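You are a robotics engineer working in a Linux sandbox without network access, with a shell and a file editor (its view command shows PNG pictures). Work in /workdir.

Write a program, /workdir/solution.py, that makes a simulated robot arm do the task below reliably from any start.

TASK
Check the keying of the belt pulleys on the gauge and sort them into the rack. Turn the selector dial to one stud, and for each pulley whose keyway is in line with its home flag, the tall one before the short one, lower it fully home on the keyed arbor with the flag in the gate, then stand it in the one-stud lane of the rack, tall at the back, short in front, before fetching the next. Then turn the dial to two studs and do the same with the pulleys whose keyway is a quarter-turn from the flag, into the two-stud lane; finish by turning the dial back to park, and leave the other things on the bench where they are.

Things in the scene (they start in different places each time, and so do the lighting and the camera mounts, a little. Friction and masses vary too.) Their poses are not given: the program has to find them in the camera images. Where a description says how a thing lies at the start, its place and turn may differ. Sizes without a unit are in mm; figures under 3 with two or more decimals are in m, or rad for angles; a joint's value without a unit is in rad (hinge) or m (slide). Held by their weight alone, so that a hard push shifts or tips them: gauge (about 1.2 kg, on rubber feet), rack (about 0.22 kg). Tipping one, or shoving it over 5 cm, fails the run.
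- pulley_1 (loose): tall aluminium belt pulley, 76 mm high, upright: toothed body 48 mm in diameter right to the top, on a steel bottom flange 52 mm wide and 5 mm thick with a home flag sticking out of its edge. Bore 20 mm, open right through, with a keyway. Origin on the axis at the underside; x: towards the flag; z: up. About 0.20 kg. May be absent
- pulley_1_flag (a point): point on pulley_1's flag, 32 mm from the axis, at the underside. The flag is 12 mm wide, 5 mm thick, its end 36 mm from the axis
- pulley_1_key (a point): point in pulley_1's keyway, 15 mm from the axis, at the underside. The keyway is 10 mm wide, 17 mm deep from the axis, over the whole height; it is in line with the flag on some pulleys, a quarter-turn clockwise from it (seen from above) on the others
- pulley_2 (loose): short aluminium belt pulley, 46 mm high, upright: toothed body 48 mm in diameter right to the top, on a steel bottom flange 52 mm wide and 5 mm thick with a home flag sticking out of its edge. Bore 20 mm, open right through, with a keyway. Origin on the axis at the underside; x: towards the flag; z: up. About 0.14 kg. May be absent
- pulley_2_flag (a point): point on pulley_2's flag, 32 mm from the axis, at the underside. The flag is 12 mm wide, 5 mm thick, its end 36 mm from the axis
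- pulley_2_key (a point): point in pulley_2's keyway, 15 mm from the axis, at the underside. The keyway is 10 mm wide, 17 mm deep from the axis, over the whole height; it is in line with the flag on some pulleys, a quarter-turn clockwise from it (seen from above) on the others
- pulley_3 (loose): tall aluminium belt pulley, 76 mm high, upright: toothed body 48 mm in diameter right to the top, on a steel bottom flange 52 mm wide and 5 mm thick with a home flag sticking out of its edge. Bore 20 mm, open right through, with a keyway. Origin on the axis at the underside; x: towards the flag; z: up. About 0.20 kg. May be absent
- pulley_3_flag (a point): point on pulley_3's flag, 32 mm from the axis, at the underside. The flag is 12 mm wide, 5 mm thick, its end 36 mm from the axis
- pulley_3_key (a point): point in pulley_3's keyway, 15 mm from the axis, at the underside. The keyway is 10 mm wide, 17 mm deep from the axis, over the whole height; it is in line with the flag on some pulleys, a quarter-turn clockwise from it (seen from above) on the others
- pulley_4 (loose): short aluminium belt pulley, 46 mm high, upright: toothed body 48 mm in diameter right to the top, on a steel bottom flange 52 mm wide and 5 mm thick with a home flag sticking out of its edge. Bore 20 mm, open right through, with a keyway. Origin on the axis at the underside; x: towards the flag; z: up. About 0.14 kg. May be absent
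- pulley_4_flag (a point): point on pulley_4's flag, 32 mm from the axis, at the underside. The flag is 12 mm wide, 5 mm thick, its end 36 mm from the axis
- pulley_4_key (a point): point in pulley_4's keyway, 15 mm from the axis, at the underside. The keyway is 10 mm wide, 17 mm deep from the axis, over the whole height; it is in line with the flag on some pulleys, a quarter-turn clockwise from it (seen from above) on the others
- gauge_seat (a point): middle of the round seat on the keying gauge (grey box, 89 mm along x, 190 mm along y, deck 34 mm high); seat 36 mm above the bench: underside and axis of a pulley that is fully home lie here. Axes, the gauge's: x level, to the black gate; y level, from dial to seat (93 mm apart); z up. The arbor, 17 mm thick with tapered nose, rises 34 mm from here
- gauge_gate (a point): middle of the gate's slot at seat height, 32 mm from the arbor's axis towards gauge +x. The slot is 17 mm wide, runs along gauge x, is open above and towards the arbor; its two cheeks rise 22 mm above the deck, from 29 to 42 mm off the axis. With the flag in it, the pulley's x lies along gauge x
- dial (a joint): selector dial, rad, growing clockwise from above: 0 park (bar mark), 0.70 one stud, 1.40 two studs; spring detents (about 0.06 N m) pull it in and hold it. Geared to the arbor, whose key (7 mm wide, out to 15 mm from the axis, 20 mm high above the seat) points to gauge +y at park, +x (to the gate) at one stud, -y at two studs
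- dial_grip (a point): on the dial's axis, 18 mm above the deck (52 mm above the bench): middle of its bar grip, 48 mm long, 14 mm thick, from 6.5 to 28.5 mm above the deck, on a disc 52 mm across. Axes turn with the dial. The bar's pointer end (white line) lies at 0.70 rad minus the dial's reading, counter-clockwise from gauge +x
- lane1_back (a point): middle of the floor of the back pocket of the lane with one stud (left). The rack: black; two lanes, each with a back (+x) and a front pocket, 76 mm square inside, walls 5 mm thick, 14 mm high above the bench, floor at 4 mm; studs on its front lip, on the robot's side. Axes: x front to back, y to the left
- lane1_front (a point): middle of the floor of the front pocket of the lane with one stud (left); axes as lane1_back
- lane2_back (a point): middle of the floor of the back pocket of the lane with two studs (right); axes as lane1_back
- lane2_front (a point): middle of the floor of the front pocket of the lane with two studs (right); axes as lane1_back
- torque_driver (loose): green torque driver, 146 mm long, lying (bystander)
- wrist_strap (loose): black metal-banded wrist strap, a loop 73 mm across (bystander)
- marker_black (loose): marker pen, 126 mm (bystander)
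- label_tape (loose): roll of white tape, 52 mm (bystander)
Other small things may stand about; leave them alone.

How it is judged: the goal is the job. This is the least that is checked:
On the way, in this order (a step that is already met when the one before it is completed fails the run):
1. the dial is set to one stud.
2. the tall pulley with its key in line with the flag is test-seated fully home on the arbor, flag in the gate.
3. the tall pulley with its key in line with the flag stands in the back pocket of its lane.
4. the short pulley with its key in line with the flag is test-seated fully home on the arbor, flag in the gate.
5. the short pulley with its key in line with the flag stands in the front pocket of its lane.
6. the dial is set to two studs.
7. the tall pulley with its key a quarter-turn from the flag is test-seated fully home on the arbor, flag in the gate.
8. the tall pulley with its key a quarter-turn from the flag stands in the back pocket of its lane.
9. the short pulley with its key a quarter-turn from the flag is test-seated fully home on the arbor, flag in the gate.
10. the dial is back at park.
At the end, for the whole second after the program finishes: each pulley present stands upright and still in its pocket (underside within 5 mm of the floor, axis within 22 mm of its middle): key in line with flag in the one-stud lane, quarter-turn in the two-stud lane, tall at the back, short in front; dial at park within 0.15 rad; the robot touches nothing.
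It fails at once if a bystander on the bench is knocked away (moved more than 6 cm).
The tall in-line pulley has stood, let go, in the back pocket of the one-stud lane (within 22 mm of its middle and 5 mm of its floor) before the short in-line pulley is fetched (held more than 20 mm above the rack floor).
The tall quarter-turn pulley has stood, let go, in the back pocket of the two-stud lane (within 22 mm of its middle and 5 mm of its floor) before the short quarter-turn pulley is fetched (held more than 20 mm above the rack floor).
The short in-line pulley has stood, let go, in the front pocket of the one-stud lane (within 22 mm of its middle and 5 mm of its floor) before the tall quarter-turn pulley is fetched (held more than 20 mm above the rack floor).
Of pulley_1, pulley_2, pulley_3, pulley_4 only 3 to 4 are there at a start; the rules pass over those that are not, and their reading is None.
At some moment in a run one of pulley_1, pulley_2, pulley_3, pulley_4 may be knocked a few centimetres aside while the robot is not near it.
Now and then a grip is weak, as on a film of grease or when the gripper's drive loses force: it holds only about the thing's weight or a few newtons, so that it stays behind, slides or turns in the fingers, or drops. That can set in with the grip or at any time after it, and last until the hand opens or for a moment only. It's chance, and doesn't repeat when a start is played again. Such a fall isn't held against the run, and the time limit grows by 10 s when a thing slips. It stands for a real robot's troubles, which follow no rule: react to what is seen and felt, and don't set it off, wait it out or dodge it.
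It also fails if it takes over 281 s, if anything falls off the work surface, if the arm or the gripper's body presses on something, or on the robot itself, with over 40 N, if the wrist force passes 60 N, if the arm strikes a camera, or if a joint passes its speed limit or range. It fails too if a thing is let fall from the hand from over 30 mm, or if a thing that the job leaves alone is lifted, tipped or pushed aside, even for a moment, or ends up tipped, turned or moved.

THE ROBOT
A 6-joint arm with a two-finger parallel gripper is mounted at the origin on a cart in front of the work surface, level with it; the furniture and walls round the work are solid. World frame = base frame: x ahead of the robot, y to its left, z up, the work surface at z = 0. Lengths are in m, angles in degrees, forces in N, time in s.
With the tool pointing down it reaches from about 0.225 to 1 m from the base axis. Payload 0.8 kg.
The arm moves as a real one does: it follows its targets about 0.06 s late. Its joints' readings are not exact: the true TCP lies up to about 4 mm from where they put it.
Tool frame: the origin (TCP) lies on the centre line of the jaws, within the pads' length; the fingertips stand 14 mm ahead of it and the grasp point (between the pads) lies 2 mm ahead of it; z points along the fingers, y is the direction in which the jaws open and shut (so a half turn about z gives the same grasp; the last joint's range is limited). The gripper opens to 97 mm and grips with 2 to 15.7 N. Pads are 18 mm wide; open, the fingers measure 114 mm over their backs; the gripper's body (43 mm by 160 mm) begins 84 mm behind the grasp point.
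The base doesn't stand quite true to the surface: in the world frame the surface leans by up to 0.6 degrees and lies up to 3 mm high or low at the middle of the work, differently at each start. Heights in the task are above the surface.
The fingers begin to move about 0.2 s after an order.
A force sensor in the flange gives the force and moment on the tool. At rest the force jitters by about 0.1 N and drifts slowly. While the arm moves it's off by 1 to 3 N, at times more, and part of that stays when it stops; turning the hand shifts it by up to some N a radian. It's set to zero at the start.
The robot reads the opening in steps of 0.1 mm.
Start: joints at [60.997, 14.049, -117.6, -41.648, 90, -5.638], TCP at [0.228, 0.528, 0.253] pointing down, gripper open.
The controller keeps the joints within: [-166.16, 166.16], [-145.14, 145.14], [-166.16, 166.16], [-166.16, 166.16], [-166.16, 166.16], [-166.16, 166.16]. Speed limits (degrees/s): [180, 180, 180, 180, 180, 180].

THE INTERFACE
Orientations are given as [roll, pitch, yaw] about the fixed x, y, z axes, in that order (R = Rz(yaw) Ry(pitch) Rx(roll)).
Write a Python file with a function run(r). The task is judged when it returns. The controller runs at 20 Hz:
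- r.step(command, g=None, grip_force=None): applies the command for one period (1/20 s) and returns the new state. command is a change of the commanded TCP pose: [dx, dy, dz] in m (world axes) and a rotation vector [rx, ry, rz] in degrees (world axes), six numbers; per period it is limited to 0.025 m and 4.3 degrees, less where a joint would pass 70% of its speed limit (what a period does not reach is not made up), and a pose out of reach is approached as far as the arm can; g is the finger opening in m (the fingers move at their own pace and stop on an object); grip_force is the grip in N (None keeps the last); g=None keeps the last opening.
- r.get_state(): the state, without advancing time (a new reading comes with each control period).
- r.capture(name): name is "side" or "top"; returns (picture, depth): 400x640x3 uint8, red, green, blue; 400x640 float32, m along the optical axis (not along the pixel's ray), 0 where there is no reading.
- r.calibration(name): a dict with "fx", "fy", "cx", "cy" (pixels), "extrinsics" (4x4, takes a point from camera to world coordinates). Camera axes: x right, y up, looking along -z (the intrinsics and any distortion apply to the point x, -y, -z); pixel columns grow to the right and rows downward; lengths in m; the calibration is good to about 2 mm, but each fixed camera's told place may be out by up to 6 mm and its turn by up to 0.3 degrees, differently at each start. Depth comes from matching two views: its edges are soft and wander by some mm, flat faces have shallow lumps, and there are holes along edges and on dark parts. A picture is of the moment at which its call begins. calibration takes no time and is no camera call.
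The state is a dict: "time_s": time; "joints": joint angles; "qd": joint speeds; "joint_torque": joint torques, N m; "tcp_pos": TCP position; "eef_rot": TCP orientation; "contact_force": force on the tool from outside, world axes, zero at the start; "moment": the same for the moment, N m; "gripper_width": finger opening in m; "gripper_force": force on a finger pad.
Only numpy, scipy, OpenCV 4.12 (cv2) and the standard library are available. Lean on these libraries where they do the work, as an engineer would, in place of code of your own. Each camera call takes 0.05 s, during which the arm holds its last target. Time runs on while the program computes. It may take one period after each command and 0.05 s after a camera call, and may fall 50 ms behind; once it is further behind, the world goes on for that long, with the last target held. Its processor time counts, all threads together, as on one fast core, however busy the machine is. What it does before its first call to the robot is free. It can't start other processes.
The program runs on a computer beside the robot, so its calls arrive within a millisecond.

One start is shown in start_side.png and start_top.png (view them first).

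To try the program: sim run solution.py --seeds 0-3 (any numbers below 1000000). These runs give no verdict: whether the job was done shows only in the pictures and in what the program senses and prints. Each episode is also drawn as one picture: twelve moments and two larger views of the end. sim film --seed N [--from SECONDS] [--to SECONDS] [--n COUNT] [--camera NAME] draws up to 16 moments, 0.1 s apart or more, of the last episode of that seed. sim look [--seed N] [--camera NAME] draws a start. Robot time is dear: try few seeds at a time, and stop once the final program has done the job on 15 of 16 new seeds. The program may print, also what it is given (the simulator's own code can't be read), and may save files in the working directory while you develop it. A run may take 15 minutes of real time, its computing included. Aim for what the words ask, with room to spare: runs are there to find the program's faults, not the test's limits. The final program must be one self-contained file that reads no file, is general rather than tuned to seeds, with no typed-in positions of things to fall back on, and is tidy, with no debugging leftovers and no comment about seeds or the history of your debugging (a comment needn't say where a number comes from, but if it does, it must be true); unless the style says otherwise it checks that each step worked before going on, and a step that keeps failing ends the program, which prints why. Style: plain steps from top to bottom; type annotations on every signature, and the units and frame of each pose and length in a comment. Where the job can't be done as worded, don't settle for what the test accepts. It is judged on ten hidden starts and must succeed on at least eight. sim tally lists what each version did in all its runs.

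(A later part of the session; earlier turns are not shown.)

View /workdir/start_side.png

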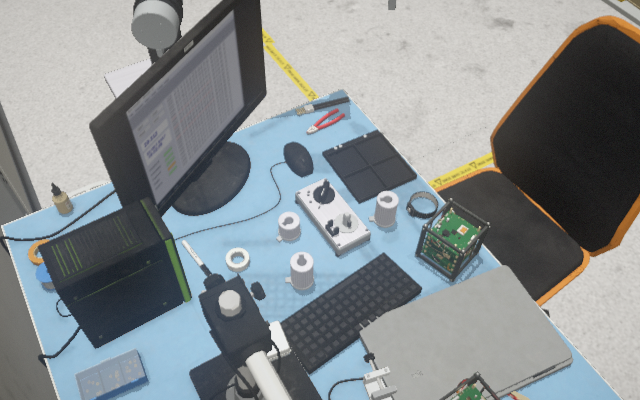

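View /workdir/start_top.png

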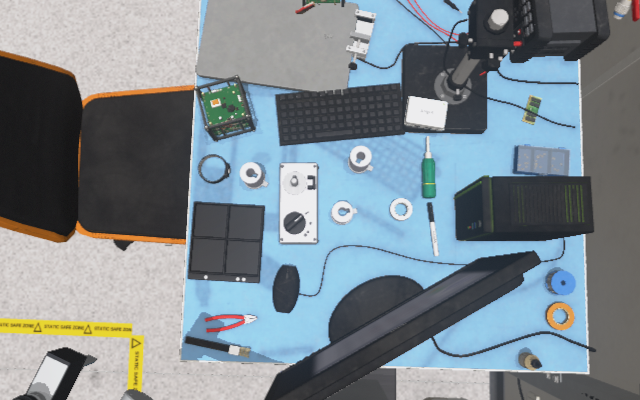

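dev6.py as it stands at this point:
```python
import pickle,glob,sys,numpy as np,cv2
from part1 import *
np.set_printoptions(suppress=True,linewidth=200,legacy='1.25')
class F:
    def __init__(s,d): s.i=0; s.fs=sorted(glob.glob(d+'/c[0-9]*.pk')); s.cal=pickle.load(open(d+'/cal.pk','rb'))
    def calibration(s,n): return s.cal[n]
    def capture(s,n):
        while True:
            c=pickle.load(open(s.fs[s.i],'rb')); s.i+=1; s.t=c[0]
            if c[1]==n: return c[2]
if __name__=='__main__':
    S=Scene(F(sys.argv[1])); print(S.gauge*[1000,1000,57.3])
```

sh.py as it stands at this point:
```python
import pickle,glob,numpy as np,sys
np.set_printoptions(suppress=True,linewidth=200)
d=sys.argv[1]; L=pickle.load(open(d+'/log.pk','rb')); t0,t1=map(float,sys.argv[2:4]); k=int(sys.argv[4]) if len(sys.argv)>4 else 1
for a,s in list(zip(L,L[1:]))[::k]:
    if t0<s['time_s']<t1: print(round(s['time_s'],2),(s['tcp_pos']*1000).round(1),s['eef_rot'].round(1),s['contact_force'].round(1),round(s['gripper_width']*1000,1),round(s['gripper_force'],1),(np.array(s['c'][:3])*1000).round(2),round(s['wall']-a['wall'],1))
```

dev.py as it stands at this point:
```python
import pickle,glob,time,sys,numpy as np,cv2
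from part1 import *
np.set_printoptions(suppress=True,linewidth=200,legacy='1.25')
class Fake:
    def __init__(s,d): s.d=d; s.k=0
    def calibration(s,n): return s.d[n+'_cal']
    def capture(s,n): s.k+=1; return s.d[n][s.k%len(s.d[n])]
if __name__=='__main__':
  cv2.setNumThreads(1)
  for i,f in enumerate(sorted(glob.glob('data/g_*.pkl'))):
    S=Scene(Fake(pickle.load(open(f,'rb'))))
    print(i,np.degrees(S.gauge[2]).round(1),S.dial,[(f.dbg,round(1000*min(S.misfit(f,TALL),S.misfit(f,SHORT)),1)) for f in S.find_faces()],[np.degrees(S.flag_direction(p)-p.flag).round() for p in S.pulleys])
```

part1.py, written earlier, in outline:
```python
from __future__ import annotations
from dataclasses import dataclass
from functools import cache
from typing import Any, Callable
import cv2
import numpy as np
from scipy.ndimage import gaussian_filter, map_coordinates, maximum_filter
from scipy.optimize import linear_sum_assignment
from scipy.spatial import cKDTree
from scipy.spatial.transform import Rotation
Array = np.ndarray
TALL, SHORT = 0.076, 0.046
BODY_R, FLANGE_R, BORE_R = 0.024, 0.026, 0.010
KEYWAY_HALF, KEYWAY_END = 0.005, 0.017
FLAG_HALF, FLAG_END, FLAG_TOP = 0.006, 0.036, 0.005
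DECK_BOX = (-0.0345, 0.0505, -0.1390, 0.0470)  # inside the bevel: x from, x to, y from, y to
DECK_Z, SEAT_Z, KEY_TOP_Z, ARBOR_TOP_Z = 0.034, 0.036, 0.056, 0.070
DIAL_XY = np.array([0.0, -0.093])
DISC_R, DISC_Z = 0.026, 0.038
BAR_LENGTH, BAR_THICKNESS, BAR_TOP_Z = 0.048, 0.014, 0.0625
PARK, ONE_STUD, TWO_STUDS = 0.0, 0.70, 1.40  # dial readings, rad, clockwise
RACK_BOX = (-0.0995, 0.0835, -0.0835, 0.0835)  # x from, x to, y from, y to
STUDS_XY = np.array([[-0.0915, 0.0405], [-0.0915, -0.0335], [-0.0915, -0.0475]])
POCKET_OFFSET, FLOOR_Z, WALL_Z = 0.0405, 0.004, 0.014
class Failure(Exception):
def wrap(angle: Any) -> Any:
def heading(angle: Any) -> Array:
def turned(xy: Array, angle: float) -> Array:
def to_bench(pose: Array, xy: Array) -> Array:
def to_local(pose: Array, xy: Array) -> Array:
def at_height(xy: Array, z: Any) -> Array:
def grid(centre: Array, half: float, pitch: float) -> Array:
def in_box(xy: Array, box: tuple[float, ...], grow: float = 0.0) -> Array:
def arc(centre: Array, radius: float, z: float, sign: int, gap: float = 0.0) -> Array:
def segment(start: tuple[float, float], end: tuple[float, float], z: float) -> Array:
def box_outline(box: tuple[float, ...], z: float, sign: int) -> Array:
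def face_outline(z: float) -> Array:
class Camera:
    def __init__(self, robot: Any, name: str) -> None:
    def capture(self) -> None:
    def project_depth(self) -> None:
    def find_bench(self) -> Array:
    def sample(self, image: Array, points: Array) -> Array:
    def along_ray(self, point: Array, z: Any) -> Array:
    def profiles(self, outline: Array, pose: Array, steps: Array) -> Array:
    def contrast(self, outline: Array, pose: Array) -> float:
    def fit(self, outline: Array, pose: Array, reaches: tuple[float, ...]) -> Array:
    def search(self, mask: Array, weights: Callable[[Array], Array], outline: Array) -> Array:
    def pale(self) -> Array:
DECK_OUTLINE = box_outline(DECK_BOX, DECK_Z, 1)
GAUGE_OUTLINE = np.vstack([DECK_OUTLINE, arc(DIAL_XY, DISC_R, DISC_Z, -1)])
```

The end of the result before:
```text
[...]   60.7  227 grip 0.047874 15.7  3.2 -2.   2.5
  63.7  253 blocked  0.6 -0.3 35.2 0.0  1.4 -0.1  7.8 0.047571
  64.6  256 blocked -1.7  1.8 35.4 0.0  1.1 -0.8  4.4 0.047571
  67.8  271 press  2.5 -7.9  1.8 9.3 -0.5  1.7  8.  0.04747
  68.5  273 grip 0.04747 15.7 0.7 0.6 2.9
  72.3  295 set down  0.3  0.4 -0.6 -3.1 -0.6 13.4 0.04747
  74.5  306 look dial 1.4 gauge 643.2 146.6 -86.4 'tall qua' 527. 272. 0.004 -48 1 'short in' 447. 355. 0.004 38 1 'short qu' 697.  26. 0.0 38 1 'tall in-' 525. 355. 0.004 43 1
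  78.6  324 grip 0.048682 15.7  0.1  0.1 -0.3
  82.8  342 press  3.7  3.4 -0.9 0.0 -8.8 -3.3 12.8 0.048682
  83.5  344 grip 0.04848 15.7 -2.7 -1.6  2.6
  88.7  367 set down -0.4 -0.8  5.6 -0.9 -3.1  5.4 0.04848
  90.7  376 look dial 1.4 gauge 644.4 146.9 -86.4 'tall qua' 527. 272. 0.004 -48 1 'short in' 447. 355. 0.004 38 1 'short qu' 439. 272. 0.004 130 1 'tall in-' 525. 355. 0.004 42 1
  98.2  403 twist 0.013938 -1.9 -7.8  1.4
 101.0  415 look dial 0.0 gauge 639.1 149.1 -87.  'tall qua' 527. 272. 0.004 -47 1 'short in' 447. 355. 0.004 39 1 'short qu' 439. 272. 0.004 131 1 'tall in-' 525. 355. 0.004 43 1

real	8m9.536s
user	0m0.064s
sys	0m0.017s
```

```bash
cd /workdir; cat > dev7.py <<'E'
from dev6 import *
f=F(sys.argv[1]); S=Scene(f); tiles=[]; c0=(S.gauge[:2]+S.rack[:2])/2-[.02,.02]
while True:
    G=grid(c0,.2,.0008)[::-1,::-1]; im=cv2.cvtColor(S.top.sample(S.top.red,at_height(G,.034)).astype('u1'),8)
    def dots(xy,z,col):
        for q in xy:
            q=S.top.along_ray(np.r_[q,z],.034)-c0; cv2.circle(im,(int(250.5-q[1]/.0008),int(250.5-q[0]/.0008)),0,col)
    dots(to_bench(S.gauge,GAUGE_OUTLINE[:,:2]),.034,(0,0,255)); dots(to_bench(S.rack,RACK_OUTLINE[:,:2]),.01,(0,255,0))
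    for p in S.pulleys:
        if p.seen: dots(to_bench(np.r_[p.xy,p.key],face_outline(0)[:,:2]),p.base+p.height,(255,0,0))
    cv2.putText(im,f'{f.t:.0f}',(5,20),0,.7,(0,0,255),2); tiles.append(im); print(round(f.t),(S.gauge*[1e3,1e3,57.3]).round(1),(S.rack*[1e3,1e3,57.3]).round(1),S.dial)
    if f.i>=len(f.fs) or len(tiles)==8: break
    S.update()
tiles+=[tiles[0]*0]*(8-len(tiles))
cv2.imwrite(sys.argv[2],np.vstack([np.hstack(tiles[:4]),np.hstack(tiles[4:])]))
E
export OPENBLAS_NUM_THREADS=1; python3 dev7.py logs/r_1799231550094 pics/a.png; python3 dev7.py logs/r_1799231551844 pics/b.png;  python3 dev7.py logs/r_1799231550349 pics/c.png; python3 dev7.py logs/r_1799231550514 pics/d.png
```

View /workdir/pics/a.png

```bash
cd /workdir; python3 sh.py logs/r_1799231551844 4.4 5.4; echo; python3 sh.py logs/r_1799231551844 52.0 55 2; echo; python3 sh.py logs/r_1799231550094 36.6 39.4 2
```

```text
0 [627.7 139.3 -94.3] [515.8 297.4  -1.3] 0.0
18 [622.4 139.  -93.5] [515.8 297.3  -1.3] 0.7
34 [621.7 138.6 -93.5] [515.8 297.4  -1.2] 0.7
41 [616.3 139.1 -93.2] [515.8 297.4  -1.2] 1.4
55 [615.6 139.2 -93.2] [515.8 297.4  -1.3] 1.4
71 [615.6 139.2 -93.2] [515.9 297.5  -1.2] 1.4
79 [616.5 141.6 -93.3] [515.9 297.4  -1.2] -0.5
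86 [616.8 142.5 -93.7] [515.9 297.5  -1.2] -0.5
0 [659.6 143.4 -86. ] [486.2 304.7  -0.6] 0.0
18 [654.7 146.2 -86.9] [486.  304.7  -0.6] 0.7
34 [654.6 146.2 -86.9] [486.  304.7  -0.6] 0.7
49 [654.6 146.3 -86.9] [486.  304.7  -0.6] 0.7
56 [647.  146.5 -86.7] [486.  304.7  -0.6] 1.4
74 [643.2 146.6 -86.4] [486.  304.7  -0.6] 1.4
91 [644.4 146.9 -86.4] [486.  304.7  -0.5] 1.4
101 [639.1 149.1 -87. ] [486.  304.7  -0.6] 0.0
0 [663.6 151.5 -92.4] [503.3 303.7  -3.5] 0.0
20 [664.3 151.5 -92.6] [503.1 303.7  -3.4] 0.7
36 [664.3 151.5 -92.6] [503.1 303.7  -3.4] 0.7
51 [664.3 151.5 -92.6] [504.6 308.5  -1.3] 0.7
58 [663.8 151.6 -92.5] [504.6 308.5  -1.2] 1.4
73 [663.8 151.6 -92.5] [504.6 308.5  -1.3] 1.4
88 [663.3 150.9 -92.6] [504.6 308.5  -1.3] 1.4
96 [662.7 150.9 -92.5] [504.6 308.5  -1.3] 0.0
0 [648.4 145.8 -91.9] [533.2 299.2  -2.1] 0.0
20 [649.  145.8 -91.9] [533.  299.2  -2.1] 0.7
35 [649.  145.8 -91.9] [532.9 299.2  -2.1] 0.7
50 [649.  145.8 -91.9] [533.  299.4  -2. ] 0.7
50 [649.  145.8 -91.9] [533.  299.4  -2. ] 0.7
```

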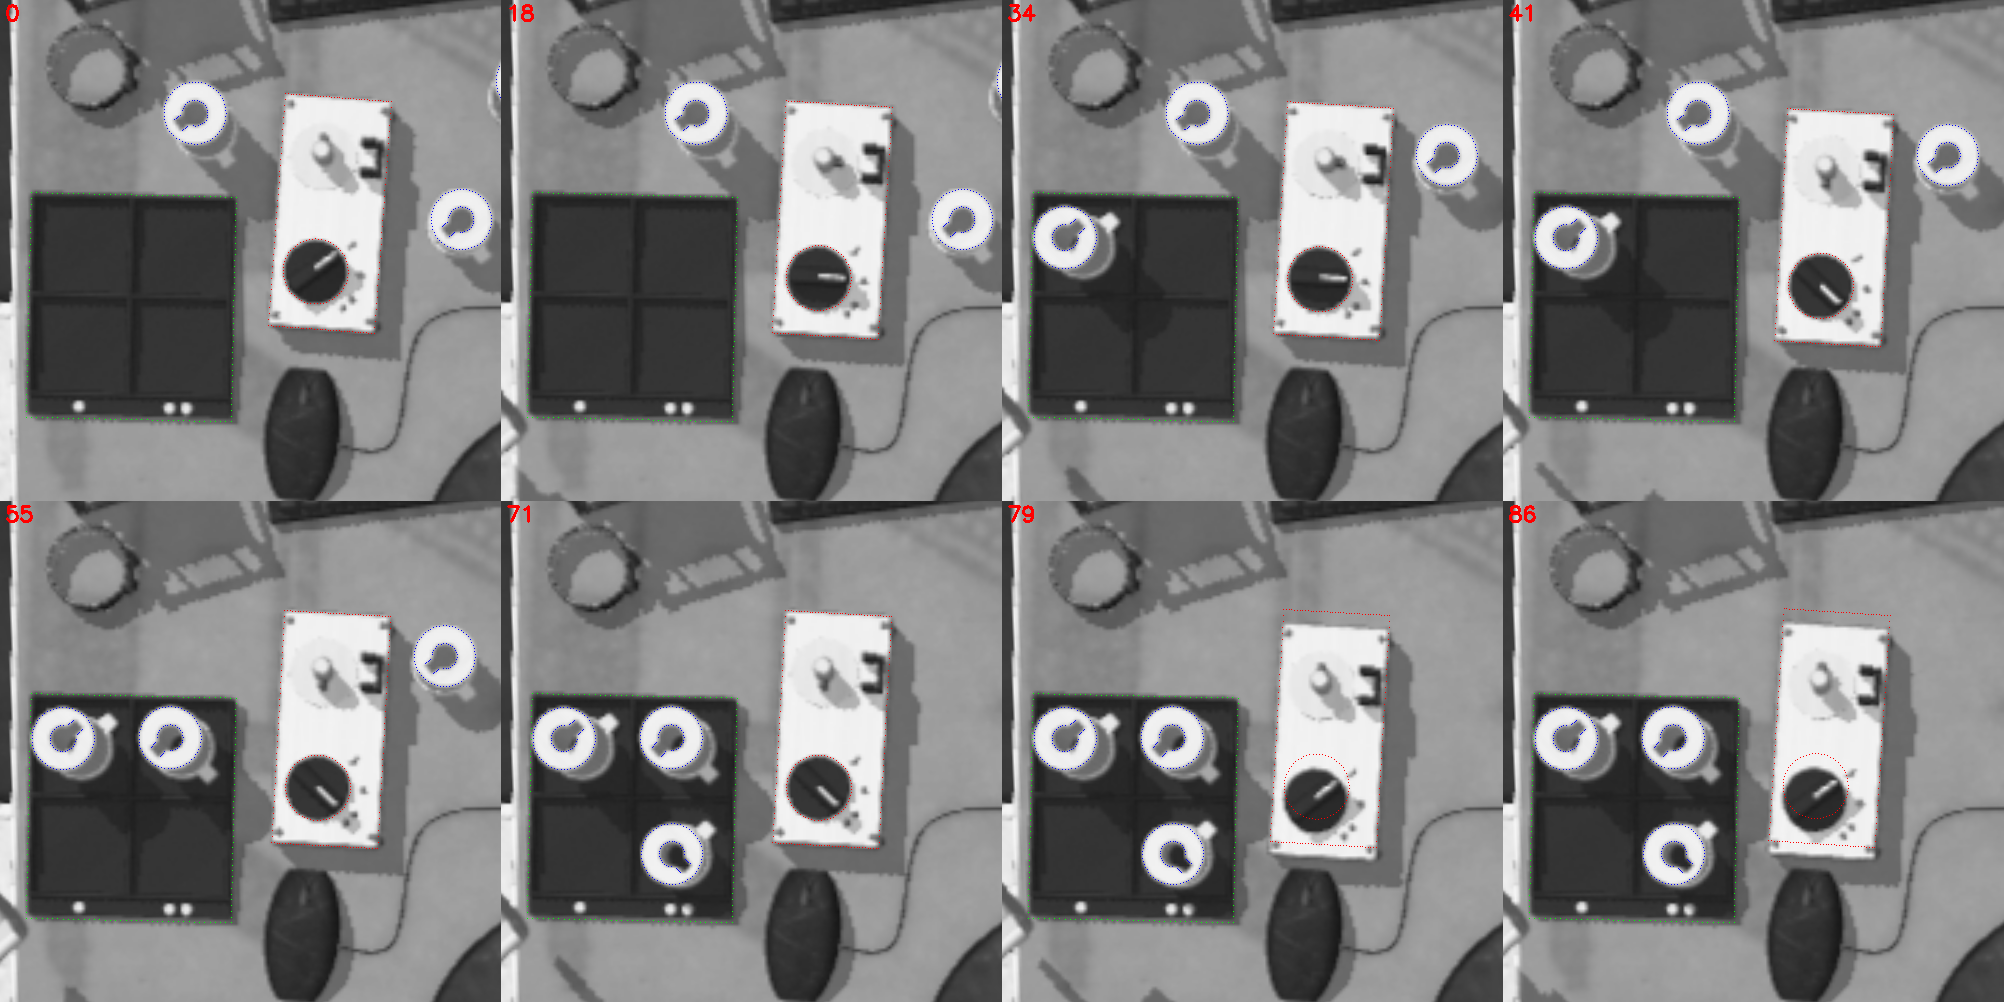

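```text
4.42 [567.2 137.4  60.7] [-179.5    0.2   44.1] [-1.9 -1.2  0.3] 92.0 0.0 [0. 0. 0.] 0.1
4.47 [567.2 137.6  60.7] [-179.5    0.2   44.1] [-1.9 -1.1  0.1] 92.0 0.0 [0. 0. 0.] 0.1
4.53 [567.1 137.6  60.7] [-179.5    0.2   44.1] [-1.6 -0.9  0. ] 88.8 0.0 [0. 0. 0.] 0.1
4.58 [567.1 137.7  60.7] [-179.5    0.2   44.1] [-1.6 -1.1  0.1] 82.8 0.0 [0. 0. 0.] 0.1
4.62 [567.1 137.7  60.7] [-179.5    0.2   44.1] [-1.8 -1.1  0. ] 76.0 0.0 [0. 0. 0.] 0.2
4.67 [567.1 137.7  60.7] [-179.5    0.2   44.1] [-2.  -1.2 -0.1] 68.8 0.0 [0. 0. 0.] 0.2
4.72 [567.1 137.7  60.7] [-179.5    0.2   44.1] [-1.5 -0.3 -0.4] 61.4 0.9 [0. 0. 0.] 0.2
4.78 [567.3 136.8  60.7] [-179.7    0.4   44.1] [ 0.8 -4.  -1.6] 55.7 2.4 [0. 0. 0.] 0.2
4.83 [567.2 137.   60.7] [-179.6    0.3   44.1] [-2.5 -3.3  2. ] 48.1 4.1 [0. 0. 0.] 0.2
4.88 [567.1 137.2  60.7] [-179.6    0.3   44.1] [-3.8 -1.5  2.6] 48.1 2.5 [0. 0. 0.] 0.2
4.92 [567.1 137.2  60.7] [-179.6    0.3   44.1] [-4.  -1.6  2.5] 48.1 2.5 [0. 0. 0.] 0.2
4.97 [567.1 137.2  60.7] [-179.6    0.3   44.1] [-4.  -1.8  2.7] 48.1 2.5 [0. 0. 0.] 0.2
5.03 [567.1 137.2  60.7] [-179.6    0.3   44.1] [-4.  -1.7  2.6] 48.1 2.5 [ 0.  0. -0.] 0.2
5.08 [567.1 137.2  60.7] [-179.6    0.3   44.1] [-4.  -1.6  2.6] 48.1 2.5 [0. 0. 0.] 0.2
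5.12 [567.1 137.2  60.7] [-179.6    0.3   44.1] [-3.9 -1.7  2.8] 48.1 2.5 [0. 0. 0.] 0.2
5.17 [567.1 137.2  60.7] [-179.6    0.3   44.1] [-4.  -1.7  2.6] 48.1 2.5 [0. 0. 0.] 0.2
5.22 [567.2 137.2  60.7] [-179.6    0.3   44.1] [-1.7 -0.8  0.4] 51.2 0.0 [0. 0. 0.] 0.2
5.28 [567.2 137.2  60.7] [-179.6    0.3   44.1] [-1.4 -0.7  0.6] 57.2 0.0 [0. 0. 0.] 0.1
5.33 [567.2 137.2  60.7] [-179.6    0.3   44.1] [-1.9 -0.9  0.6] 62.7 0.0 [0. 0. 0.] 0.1
5.38 [567.2 137.2  60.7] [-179.6    0.3   44.1] [-1.7 -0.9  0.2] 64.8 0.0 [0. 0. 0.] 0.1

52.08 [558.4 138.   73.3] [-179.5   -0.3   93.1] [1.5 1.6 0.1] 36.0 0.0 [-0.02  0.01 -2.  ] 0.2
52.17 [558.3 138.   68.9] [-179.5   -0.3   93.1] [1.3 2.  0.8] 36.0 0.0 [-0.02  0.01 -2.  ] 0.2
52.27 [558.2 137.9  64.8] [-179.5   -0.3   93.1] [1.6 1.9 0.1] 36.0 0.0 [-0.02  0.01 -2.  ] 0.2
52.38 [558.  137.9  60.7] [-179.4   -0.3   93.1] [2.2 2.4 0.3] 36.0 0.0 [0. 0. 0.] 0.1
52.48 [557.7 137.9  59.8] [-179.4   -0.3   93.1] [1.8 2.1 0.8] 36.0 0.0 [0. 0. 0.] 0.1
52.58 [557.7 137.9  59.8] [-179.4   -0.3   93.1] [1.8 2.1 0.7] 32.8 0.0 [0. 0. 0.] 0.1
52.67 [558.1 137.7  60.1] [-179.5   -0.3   93.1] [ 7.4  1.7 -2.7] 20.0 3.3 [0. 0. 0.] 0.1
52.77 [557.9 137.8  60. ] [-179.5   -0.3   93.1] [1.1 1.7 3.1] 13.9 8.0 [0. 0. 0.] 0.1
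52.88 [557.9 137.8  60. ] [-179.5   -0.3   93.1] [0.7 1.9 3.5] 13.9 8.0 [0. 0. 0.] 0.2
52.98 [558.  137.8  60. ] [-179.5   -0.3   92.2] [2.5 2.  2.5] 13.9 8.0 [0. 0. 0.] 0.2
53.08 [558.1 137.7  60.1] [-179.5   -0.2   89.7] [ 5.9  2.2 -1.6] 13.9 8.0 [0. 0. 0.] 0.2
53.17 [558.1 137.7  60.1] [-179.5   -0.2   85.8] [ 6.6  1.5 -1.3] 13.9 8.0 [ 0.21  0.01 -0.  ] 0.2
53.27 [558.1 137.7  60.1] [-179.4   -0.1   81.1] [ 5.7  0.9 -1.2] 13.9 8.0 [ 0.23 -0.05 -0.  ] 0.1
53.38 [558.1 137.7  60.1] [-179.4   -0.1   75.9] [ 4.9 -0.1 -1. ] 13.9 8.0 [ 0.06 -0.03 -0.  ] 0.1
53.48 [558.1 137.6  60.1] [-179.4   -0.    70.5] [ 4.7  0.2 -0.9] 13.9 8.0 [0. 0. 0.] 0.1
53.58 [558.2 137.5  60.1] [-179.5    0.1   65.2] [ 4.5 -0.8 -1.3] 13.9 8.0 [0. 0. 0.] 0.2
53.67 [558.2 137.4  60.1] [-179.5    0.1   60.5] [ 4.7 -1.3 -0.6] 13.9 8.0 [0. 0. 0.] 0.3
53.77 [558.2 137.3  60.1] [-179.5    0.2   56.7] [ 3.9 -1.4 -1.2] 13.9 8.0 [0. 0. 0.] 0.2
53.88 [558.2 137.2  60.1] [-179.5    0.2   54.2] [ 3.9 -2.4 -1.2] 13.9 8.0 [0. 0. 0.] 0.2
53.98 [558.2 137.2  60.1] [-179.5    0.2   53.2] [ 3.7 -1.9 -1.1] 13.9 8.0 [0. 0. 0.] 0.2
54.08 [558.2 137.2  60.1] [-179.5    0.2   53.1] [ 3.7 -2.3 -1.1] 13.9 8.0 [0. 0. 0.] 0.2
54.17 [558.2 137.2  60.1] [-179.5    0.2   53.1] [ 3.6 -2.2 -1. ] 13.9 8.0 [0. 0. 0.] 0.2
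54.27 [558.2 137.2  60.1] [-179.5    0.2   53.1] [ 3.7 -2.2 -1.1] 13.9 8.0 [0. 0. 0.] 0.2
54.38 [557.6 137.9  59.7] [-179.3    0.1   53. ] [-1.1 -0.1 -0.3] 17.2 0.0 [0. 0. 0.] 0.2
54.48 [557.5 137.8  59.7] [-179.3    0.2   53. ] [-0.7 -0.5  0.1] 30.0 0.0 [0. 0. 0.] 0.2
54.58 [557.4 137.8  59.6] [-179.2    0.2   53. ] [-0.8 -1.   0.2] 35.2 0.0 [ 0.02 -0.01  1.89] 0.2
54.67 [555.5 137.5  62.6] [-178.9    0.5   53. ] [-1.2 -0.7 -1.7] 36.0 0.0 [ 0.08 -0.02  7.98] 0.2
54.77 [556.  137.6  80. ] [-178.9    0.6   53. ] [-0.7 -0.7 -0.8] 36.0 0.0 [ 0.11 -0.03 11.5 ] 0.2
54.88 [557.  137.8 105. ] [-179.     0.4   53. ] [-0.9 -1.1 -1. ] 36.0 0.0 [ 0.12 -0.03 12.47] 0.1
54.98 [558.  137.9 130.8] [-179.1    0.3   53. ] [-1.3 -0.9 -0.5] 36.0 0.0 [ 0.11  0.05 10.89] 0.1

36.64 [528.8 144.3  70.2] [179.9  10.1  86.5] [1.  0.9 0.7] 36.0 0.0 [ 0.   -0.01 -2.  ] 0.1
36.74 [528.7 144.2  65.9] [179.9  10.1  86.5] [1.  0.5 1.2] 36.0 0.0 [ 0.   -0.01 -2.  ] 0.1
36.84 [528.6 144.2  61.7] [179.9  10.1  86.5] [0.6 0.2 0.6] 36.0 0.0 [ 0.   -0.01 -2.  ] 0.1
36.94 [528.5 144.2  57.7] [180.   10.1  86.5] [0.3 0.7 0.5] 36.0 0.0 [0. 0. 0.] 0.1
37.04 [528.2 144.1  56.8] [-180.    10.1   86.5] [1.  1.  0.6] 36.0 0.0 [0. 0. 0.] 0.1
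37.14 [528.2 144.1  56.8] [-180.    10.1   86.5] [0.7 0.6 0.6] 32.8 0.0 [0. 0. 0.] 0.1
37.24 [528.5 143.9  57. ] [180.   10.2  86.5] [ 2.3 -0.  -0.7] 20.0 0.8 [0. 0. 0.] 0.1
37.34 [528.4 143.8  57. ] [180.   10.2  86.5] [-1.2  1.   4.3] 13.9 8.0 [0. 0. 0.] 0.1
37.44 [528.4 143.8  56.9] [180.   10.2  86.5] [-1.   1.1  4.2] 13.9 8.0 [ 0. -0.  0.] 0.2
37.54 [528.3 143.8  56.9] [179.9  10.2  85.6] [2.5 2.  8.7] 13.9 8.0 [ 0.01 -0.    0.  ] 0.2
37.64 [528.2 143.8  56.8] [179.7  10.3  83.1] [ 1.4  2.3 16. ] 13.9 8.0 [ 0.02  0.02 -0.  ] 0.2
37.74 [528.1 143.8  56.8] [179.7  10.3  79.3] [ 0.7  1.  14.9] 13.9 8.0 [ 0.01 -0.    0.  ] 0.2
37.84 [528.  143.9  56.8] [179.7  10.2  74.5] [-0.3  2.  16.4] 13.9 8.0 [ 0.02 -0.    0.  ] 0.2
37.94 [527.9 143.9  56.8] [179.7  10.2  69.3] [-0.5  1.2 16.8] 13.9 8.0 [ 0.02 -0.01  0.  ] 0.2
38.04 [527.8 144.   56.8] [179.7  10.2  63.9] [-2.2  1.7 17.9] 13.9 8.0 [ 0.01 -0.01  0.  ] 0.2
38.14 [527.7 144.   56.8] [179.7  10.1  58.6] [-2.1  1.5 17.4] 13.9 8.0 [ 0.01 -0.01  0.  ] 0.2
38.24 [527.6 144.1  56.7] [179.7  10.1  53.9] [-3.4  2.1 17.9] 13.9 8.0 [ 0.01 -0.01  0.  ] 0.2
38.34 [527.5 144.1  56.7] [179.7  10.1  50.1] [-3.3  2.3 18.7] 13.9 8.0 [ 0.01 -0.01  0.  ] 0.2
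38.44 [527.5 144.2  56.7] [179.7  10.1  47.6] [-3.7  2.  19. ] 13.9 8.0 [ 0. -0.  0.] 0.2
38.54 [527.5 144.2  56.7] [179.7  10.1  46.7] [-3.8  2.2 19.4] 13.9 8.0 [0. 0. 0.] 0.2
38.64 [527.5 144.2  56.7] [179.7  10.1  46.6] [-3.5  2.  19.2] 13.9 8.0 [0. 0. 0.] 0.2
38.74 [527.5 144.2  56.7] [179.7  10.1  46.6] [-3.6  2.1 19.3] 13.9 8.0 [0. 0. 0.] 0.2
38.84 [527.5 144.2  56.7] [179.7  10.1  46.6] [-3.6  2.  19.2] 13.9 8.0 [0. 0. 0.] 0.2
38.94 [526.3 143.8  55.9] [179.9  10.3  46.6] [0.6 1.3 1.2] 17.2 0.0 [0. 0. 0.] 0.2
39.04 [526.2 143.5  55.8] [179.9  10.3  46.5] [0.1 0.4 0.2] 30.0 0.0 [0. 0. 0.] 0.2
39.14 [526.1 143.4  55.7] [180.   10.3  46.5] [0.2 1.  0.7] 35.2 0.0 [-0.    0.01  1.89] 0.2
39.24 [524.1 143.   59.4] [-179.7   10.7   46.5] [-0.   0.5 -0.8] 36.0 0.0 [-0.    0.03  7.98] 0.2
39.34 [524.5 143.1  77.1] [-179.7   10.7   46.5] [0.2 1.3 1. ] 36.0 0.0 [-0.01  0.04 11.5 ] 0.2
```

```bash
cd /workdir; export OPENBLAS_NUM_THREADS=1; python3 sh.py logs/r_1799231550349 47.6 50.6 2; echo; python3 sh.py logs/r_1799231550094 61.2 64 2; cat > dev8.py <<'E'
from dev import *
from scipy.spatial.transform import Rotation as Ro
log,ims=pickle.load(open('data/ex1.pkl','rb')); d=pickle.load(open(sorted(glob.glob('data/g_*.pkl'))[0],'rb'))
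S=Scene(Fake(d)); o=[]
for s,t,sd in ims[1:]:
    d['top']=[t]; S.top.capture(); L=np.linalg.inv(S.top.levelling); p=L[:3,:3]@s['tcp_pos']+L[:3,3]; yaw=np.radians(s['eef_rot'][2])
    G=to_bench(np.r_[p[:2],yaw],grid(np.zeros(2),.1,.0003)[::-1,::-1])
    z=p[2]+.158
    h=S.top.sample(S.top.heights,at_height(G,z)); print(p,[round(np.median(h[300:366,a:b])-p[2],4) for a,b in((110,190),(476,556))])
    im=np.stack([S.top.sample(t[0][...,k].astype('f4'),at_height(G,z)) for k in (2,1,0)],-1).astype('u1').copy()
    for k in range(-9,10):
        c=int(333+k*33.33); im[c,::6]=(0,0,255); im[::6,c]=(0,0,255)
    im[333,::2]=(0,255,0);im[::2,333]=(0,255,0)
    o.append(im)
cv2.imwrite('pics/a.png',np.hstack(o))
E
python3 dev8.py
cat > dev9.py <<'E'
from dev6 import *
import part1
f=F(sys.argv[1]); S=Scene(f)
while f.i<len(f.fs): S.update()
m=Scene.measure_face
def mm(s,xy,z): r=m(s,xy,z); print(xy,z,r); return r
Scene.measure_face=mm
S.find_faces()
cv2.imwrite('pics/b.png',cv2.resize(np.hstack([S.top.red[130:300,170:340],np.clip(S.top.heights[130:300,170:340]*2550,0,255),S.top.pale()[130:300,170:340]*255,S.side.red[90:260,290:460]]).astype('u1'),None,fx=3,fy=3,interpolation=0))
E
python3 dev9.py logs/r_1799231550514
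```

View /workdir/pics/a.png

View /workdir/pics/b.png

```text
47.65 [457.8 346.3 142.2] [-179.8   -0.3   36.8] [ 1.4  1.2 -0.5] 48.3 15.7 [-0.02  0.01 -5.08] 0.2
47.75 [459.4 347.4 134.6] [-179.8   -0.9   36.8] [1.4 1.  0.4] 48.3 15.7 [-0.04  0.02 -9.12] 0.2
47.85 [459.  347.1 114.9] [-179.8   -0.8   36.8] [ 0.7  1.  -1. ] 48.3 15.7 [-0.05  0.03 -9.99] 0.2
47.95 [458.2 346.7  94. ] [-179.8   -0.5   36.8] [ 1.6  2.1 -1.8] 48.3 15.7 [-0.04  0.02 -7.69] 0.2
48.05 [457.5 346.2  79.1] [-179.8   -0.3   36.8] [ 1.2  1.3 -1.8] 48.3 15.7 [-0.01  0.01 -2.22] 0.2
48.15 [457.1 346.   74.9] [-179.8   -0.1   36.8] [ 1.2  1.5 -1.4] 48.3 15.7 [0. 0. 0.] 0.2
48.25 [457.2 346.1  75.1] [-179.8   -0.2   36.8] [ 1.3  1.5 -0.8] 48.3 15.7 [0. 0. 0.] 0.2
48.35 [457.2 346.1  75.1] [-179.8   -0.2   36.8] [ 1.1  1.8 -0.7] 48.3 15.7 [0. 0. 0.] 0.3
48.45 [457.6 346.3  73.9] [-179.8   -0.3   36.8] [ 1.   1.3 -0.3] 48.3 15.7 [-0.01  0.01 -2.  ] 0.1
48.55 [457.5 346.3  69. ] [-179.7   -0.2   36.8] [ 1.   1.5 -0.8] 48.3 15.7 [-0.01  0.01 -2.  ] 0.1
48.65 [457.5 346.3  64.1] [-179.7   -0.1   36.8] [ 1.3  1.4 -0.8] 48.3 15.7 [-0.01  0.01 -2.  ] 0.1
48.75 [457.5 346.3  59.8] [-179.7   -0.1   36.8] [ 1.   1.3 -0.5] 48.3 15.7 [-0.01  0.01 -2.  ] 0.1
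48.85 [457.  346.   55.4] [-179.7   -0.    36.8] [ 1.   2.  -0.8] 48.3 15.7 [-0.01  0.01 -2.  ] 0.1
48.95 [456.8 345.9  51.3] [-179.7    0.    36.8] [ 1.1  2.1 -0.5] 48.3 15.7 [-0.01  0.01 -2.  ] 0.2
49.05 [456.7 345.8  47.9] [-179.7    0.1   36.8] [ 0.8  1.4 -1. ] 48.3 15.7 [-0.  0. -1.] 0.1
49.15 [456.8 345.9  46.2] [-179.7    0.    36.8] [ 1.   1.7 -0.5] 48.3 15.7 [-0.  0. -1.] 0.1
49.25 [456.8 345.9  44.5] [-179.7   -0.    36.8] [ 1.3  1.6 -0.2] 48.3 15.7 [-0.  0. -1.] 0.1
49.35 [456.8 345.9  42.5] [-179.7   -0.    36.8] [ 1.4  2.1 -0.8] 48.3 15.7 [-0.  0. -1.] 0.1
49.45 [457.6 346.4  42. ] [-179.7   -0.3   36.8] [-0.2  0.5  8.3] 48.3 15.7 [ 0.01 -0.01  2.18] 0.1
49.55 [457.6 346.4  42. ] [-179.7   -0.3   36.8] [-0.4  0.6  8.8] 48.3 15.7 [0. 0. 0.] 0.1
49.65 [457.6 346.4  42. ] [-179.7   -0.3   36.8] [-0.5  0.4  9. ] 48.3 15.7 [0. 0. 0.] 0.1
49.75 [456.8 345.9  41.3] [-179.7   -0.    36.8] [0.8 1.9 0.3] 57.5 0.0 [0. 0. 0.] 0.2
49.85 [456.6 345.8  41.1] [-179.7    0.1   36.8] [0.9 1.7 0.8] 66.6 0.0 [0. 0. 0.] 0.2
49.95 [455.6 345.2  41.1] [-179.7    0.4   36.8] [ 2.   1.8 -0.7] 67.8 0.0 [ 0.02 -0.01  5.32] 0.2
50.05 [454.9 344.7  52.3] [-179.7    0.6   36.8] [ 2.7  1.  -1.8] 68.0 0.0 [ 0.05 -0.03 10.38] 0.2
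50.15 [453.9 344.1  74.5] [-179.7    0.7   36.8] [ 0.9  2.5 -1.6] 68.0 0.0 [ 0.06 -0.04 13.1 ] 0.2
50.25 [452.  343.  100.5] [-179.6    0.9   36.8] [ 1.3  1.5 -1.1] 68.0 0.0 [ 0.06 -0.04 13.47] 0.2
50.35 [452.5 343.3 127.6] [-179.6    0.7   36.8] [1.2 0.9 1. ] 68.0 0.0 [ 0.11  0.21 11.51] 0.2
50.45 [454.4 345.7 150.2] [-179.7    0.6   36.6] [ 0.9 -0.4 -0.1] 68.0 0.0 [1.38 5.88 7.78] 0.2
50.55 [458.6 359.  164.4] [-179.7    0.4   36.5] [ 1.3  0.4 -0.8] 68.0 0.0 [ 2.09 10.58  1.87] 0.3

61.25 [615.  139.3 129.4] [179.8  -0.4 -12.4] [-2.3  1.4 -1.5] 48.6 15.7 [0. 0. 0.] 0.2
61.35 [615.  139.3 128.2] [179.7  -0.3 -12.4] [-2.   1.8 -0.6] 48.6 15.7 [ 0.   -0.01 -2.  ] 0.2
61.45 [615.3 139.3 124.3] [179.7  -0.2 -12.4] [-2.2  2.2 -1. ] 48.6 15.7 [ 0.   -0.01 -2.  ] 0.2
61.55 [616.1 139.5 120. ] [179.8  -0.2 -12.4] [-2.3  1.9 -1.5] 48.6 15.7 [ 0.   -0.01 -2.  ] 0.2
61.65 [617.  139.7 116.3] [179.8  -0.3 -12.4] [-2.1  2.4 -1.3] 48.6 15.7 [ 0.    0.02 -2.  ] 0.2
61.75 [617.9 139.9 112.9] [179.9  -0.4 -12.4] [-2.4  2.  -0.8] 48.6 15.7 [ 0.   -0.01 -2.  ] 0.3
61.85 [617.5 139.8 108.6] [179.9  -0.4 -12.4] [-1.6  2.6 -0.4] 48.6 15.7 [-0.  0. -2.] 0.3
61.95 [616.1 139.6 104.4] [179.8  -0.2 -12.4] [-1.7  1.7 -1.3] 48.6 15.7 [ 0. -0. -1.] 0.2
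62.05 [615.8 139.6 102.4] [179.8  -0.2 -12.4] [-2.3  2.2 -0.8] 48.6 15.7 [ 0. -0. -1.] 0.2
62.15 [615.6 139.6 100.6] [179.8  -0.2 -12.4] [-2.4  2.5 -1. ] 48.6 15.7 [ 0. -0. -1.] 0.3
62.25 [615.9 139.7  98.9] [179.8  -0.3 -12.4] [-1.2  2.4 -0.4] 48.6 15.7 [ 0.   -0.   -0.94] 0.3
62.35 [616.3 139.9  97.3] [179.9  -0.3 -12.4] [-0.8  3.6  0.2] 48.6 15.7 [ 0.08  0.07 -0.83] 0.3
62.45 [616.4 139.9  95.5] [179.9  -0.3 -12.4] [ 0.4  3.7 -0.1] 48.6 15.7 [ 0.21  0.2  -0.91] 0.3
62.55 [616.4 139.9  93.4] [179.9  -0.3 -12.4] [ 0.7  4.4 -0.6] 48.6 15.7 [ 0.26  0.17 -0.97] 0.2
62.65 [616.4 140.   91. ] [179.9  -0.2 -12.4] [ 1.8  4.7 -0.4] 48.6 15.7 [ 0.33  0.3  -0.99] 0.2
62.75 [616.3 140.   88.5] [179.8  -0.1 -12.4] [2.9 5.1 0. ] 48.6 15.7 [ 0.46  0.29 -0.83] 0.2
62.85 [616.4 140.   86.2] [179.8  -0.  -12.4] [2.9 5.  0.3] 48.6 15.7 [ 0.5   0.33 -0.68] 0.2
62.95 [616.8 140.   84.2] [179.8   0.1 -12.5] [ 1.6  4.1 -0.1] 48.6 15.7 [ 0.48  0.3  -0.84] 0.2
63.05 [617.2 140.   82. ] [179.7   0.2 -12.6] [-0.4  2.6 -0.8] 48.6 15.7 [ 0.24  0.15 -1.  ] 0.2
63.15 [617.4 140.3  79.7] [179.6   0.2 -12.6] [-1.7  2.  -1. ] 48.6 15.7 [ 0.03  0.01 -1.  ] 0.2
63.25 [617.9 141.   78. ] [179.7   0.2 -12.5] [-2.4  2.  -1.2] 48.6 15.7 [ 0. -0. -1.] 0.2
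63.35 [618.9 141.7  76.8] [179.7   0.  -12.5] [-1.8  2.2 -1.5] 48.6 15.7 [ 0. -0. -1.] 0.2
63.45 [619.5 142.   75.4] [179.7  -0.1 -12.5] [-2.   1.7 -1.1] 48.6 15.7 [ 0. -0. -1.] 0.2
63.55 [619.8 142.   73.6] [179.7  -0.1 -12.5] [-2.5  0.9 -0.9] 48.6 15.7 [ 0. -0. -1.] 0.2
63.65 [619.9 142.   71.7] [179.7  -0.1 -12.5] [-2.8  0.6 -0.9] 48.6 15.7 [-0.02 -0.03 -1.  ] 0.2
63.75 [620.4 141.9  70.3] [179.7  -0.2 -12.5] [-10.5  -1.6  11.1] 48.6 15.7 [-0.04 -0.13 -1.  ] 0.3
63.85 [620.6 141.8  70.2] [179.7  -0.3 -12.5] [-13.   -2.1  12.9] 48.6 15.7 [0. 0. 0.] 0.3
63.95 [620.6 141.8  70.2] [179.7  -0.3 -12.5] [-13.3  -2.   13.1] 48.6 15.7 [0. 0. 0.] 0.3
[0.59988741 0.35110399 0.19849715] [0.2142, 0.1622]
[0.50065342 0.33111777 0.11911653] [0.1623, 0.1615]
[0.49984882 0.33151939 0.11874486] [0.2058, 0.16]
[0.5766831  0.34119655] 0.07901304 Face(point=array([0.57778938, 0.3417519 , 0.08001304]), key=-2.446234129629387)
[0.67638663 0.24567735] 0.04480066 Face(point=array([0.67633035, 0.24361454, 0.04680066]), key=2.94299637910533)
[ 0.70864857 -0.05602831] 0.077688694 Face(point=array([ 0.71117762, -0.05615059,  0.07568869]), key=-2.8962083893007273)
[ 0.81209502 -0.17094617] 0.072040536 None
[ 0.82116985 -0.12537317] 0.06835748 None
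[ 0.83403624 -0.17487741] 0.072462544 None
[ 0.84111082 -0.12930521] 0.06893997 None
[0.94168144 0.35805032] 0.035996135 None
[1.00176223 0.01000117] 0.04021298 None
```

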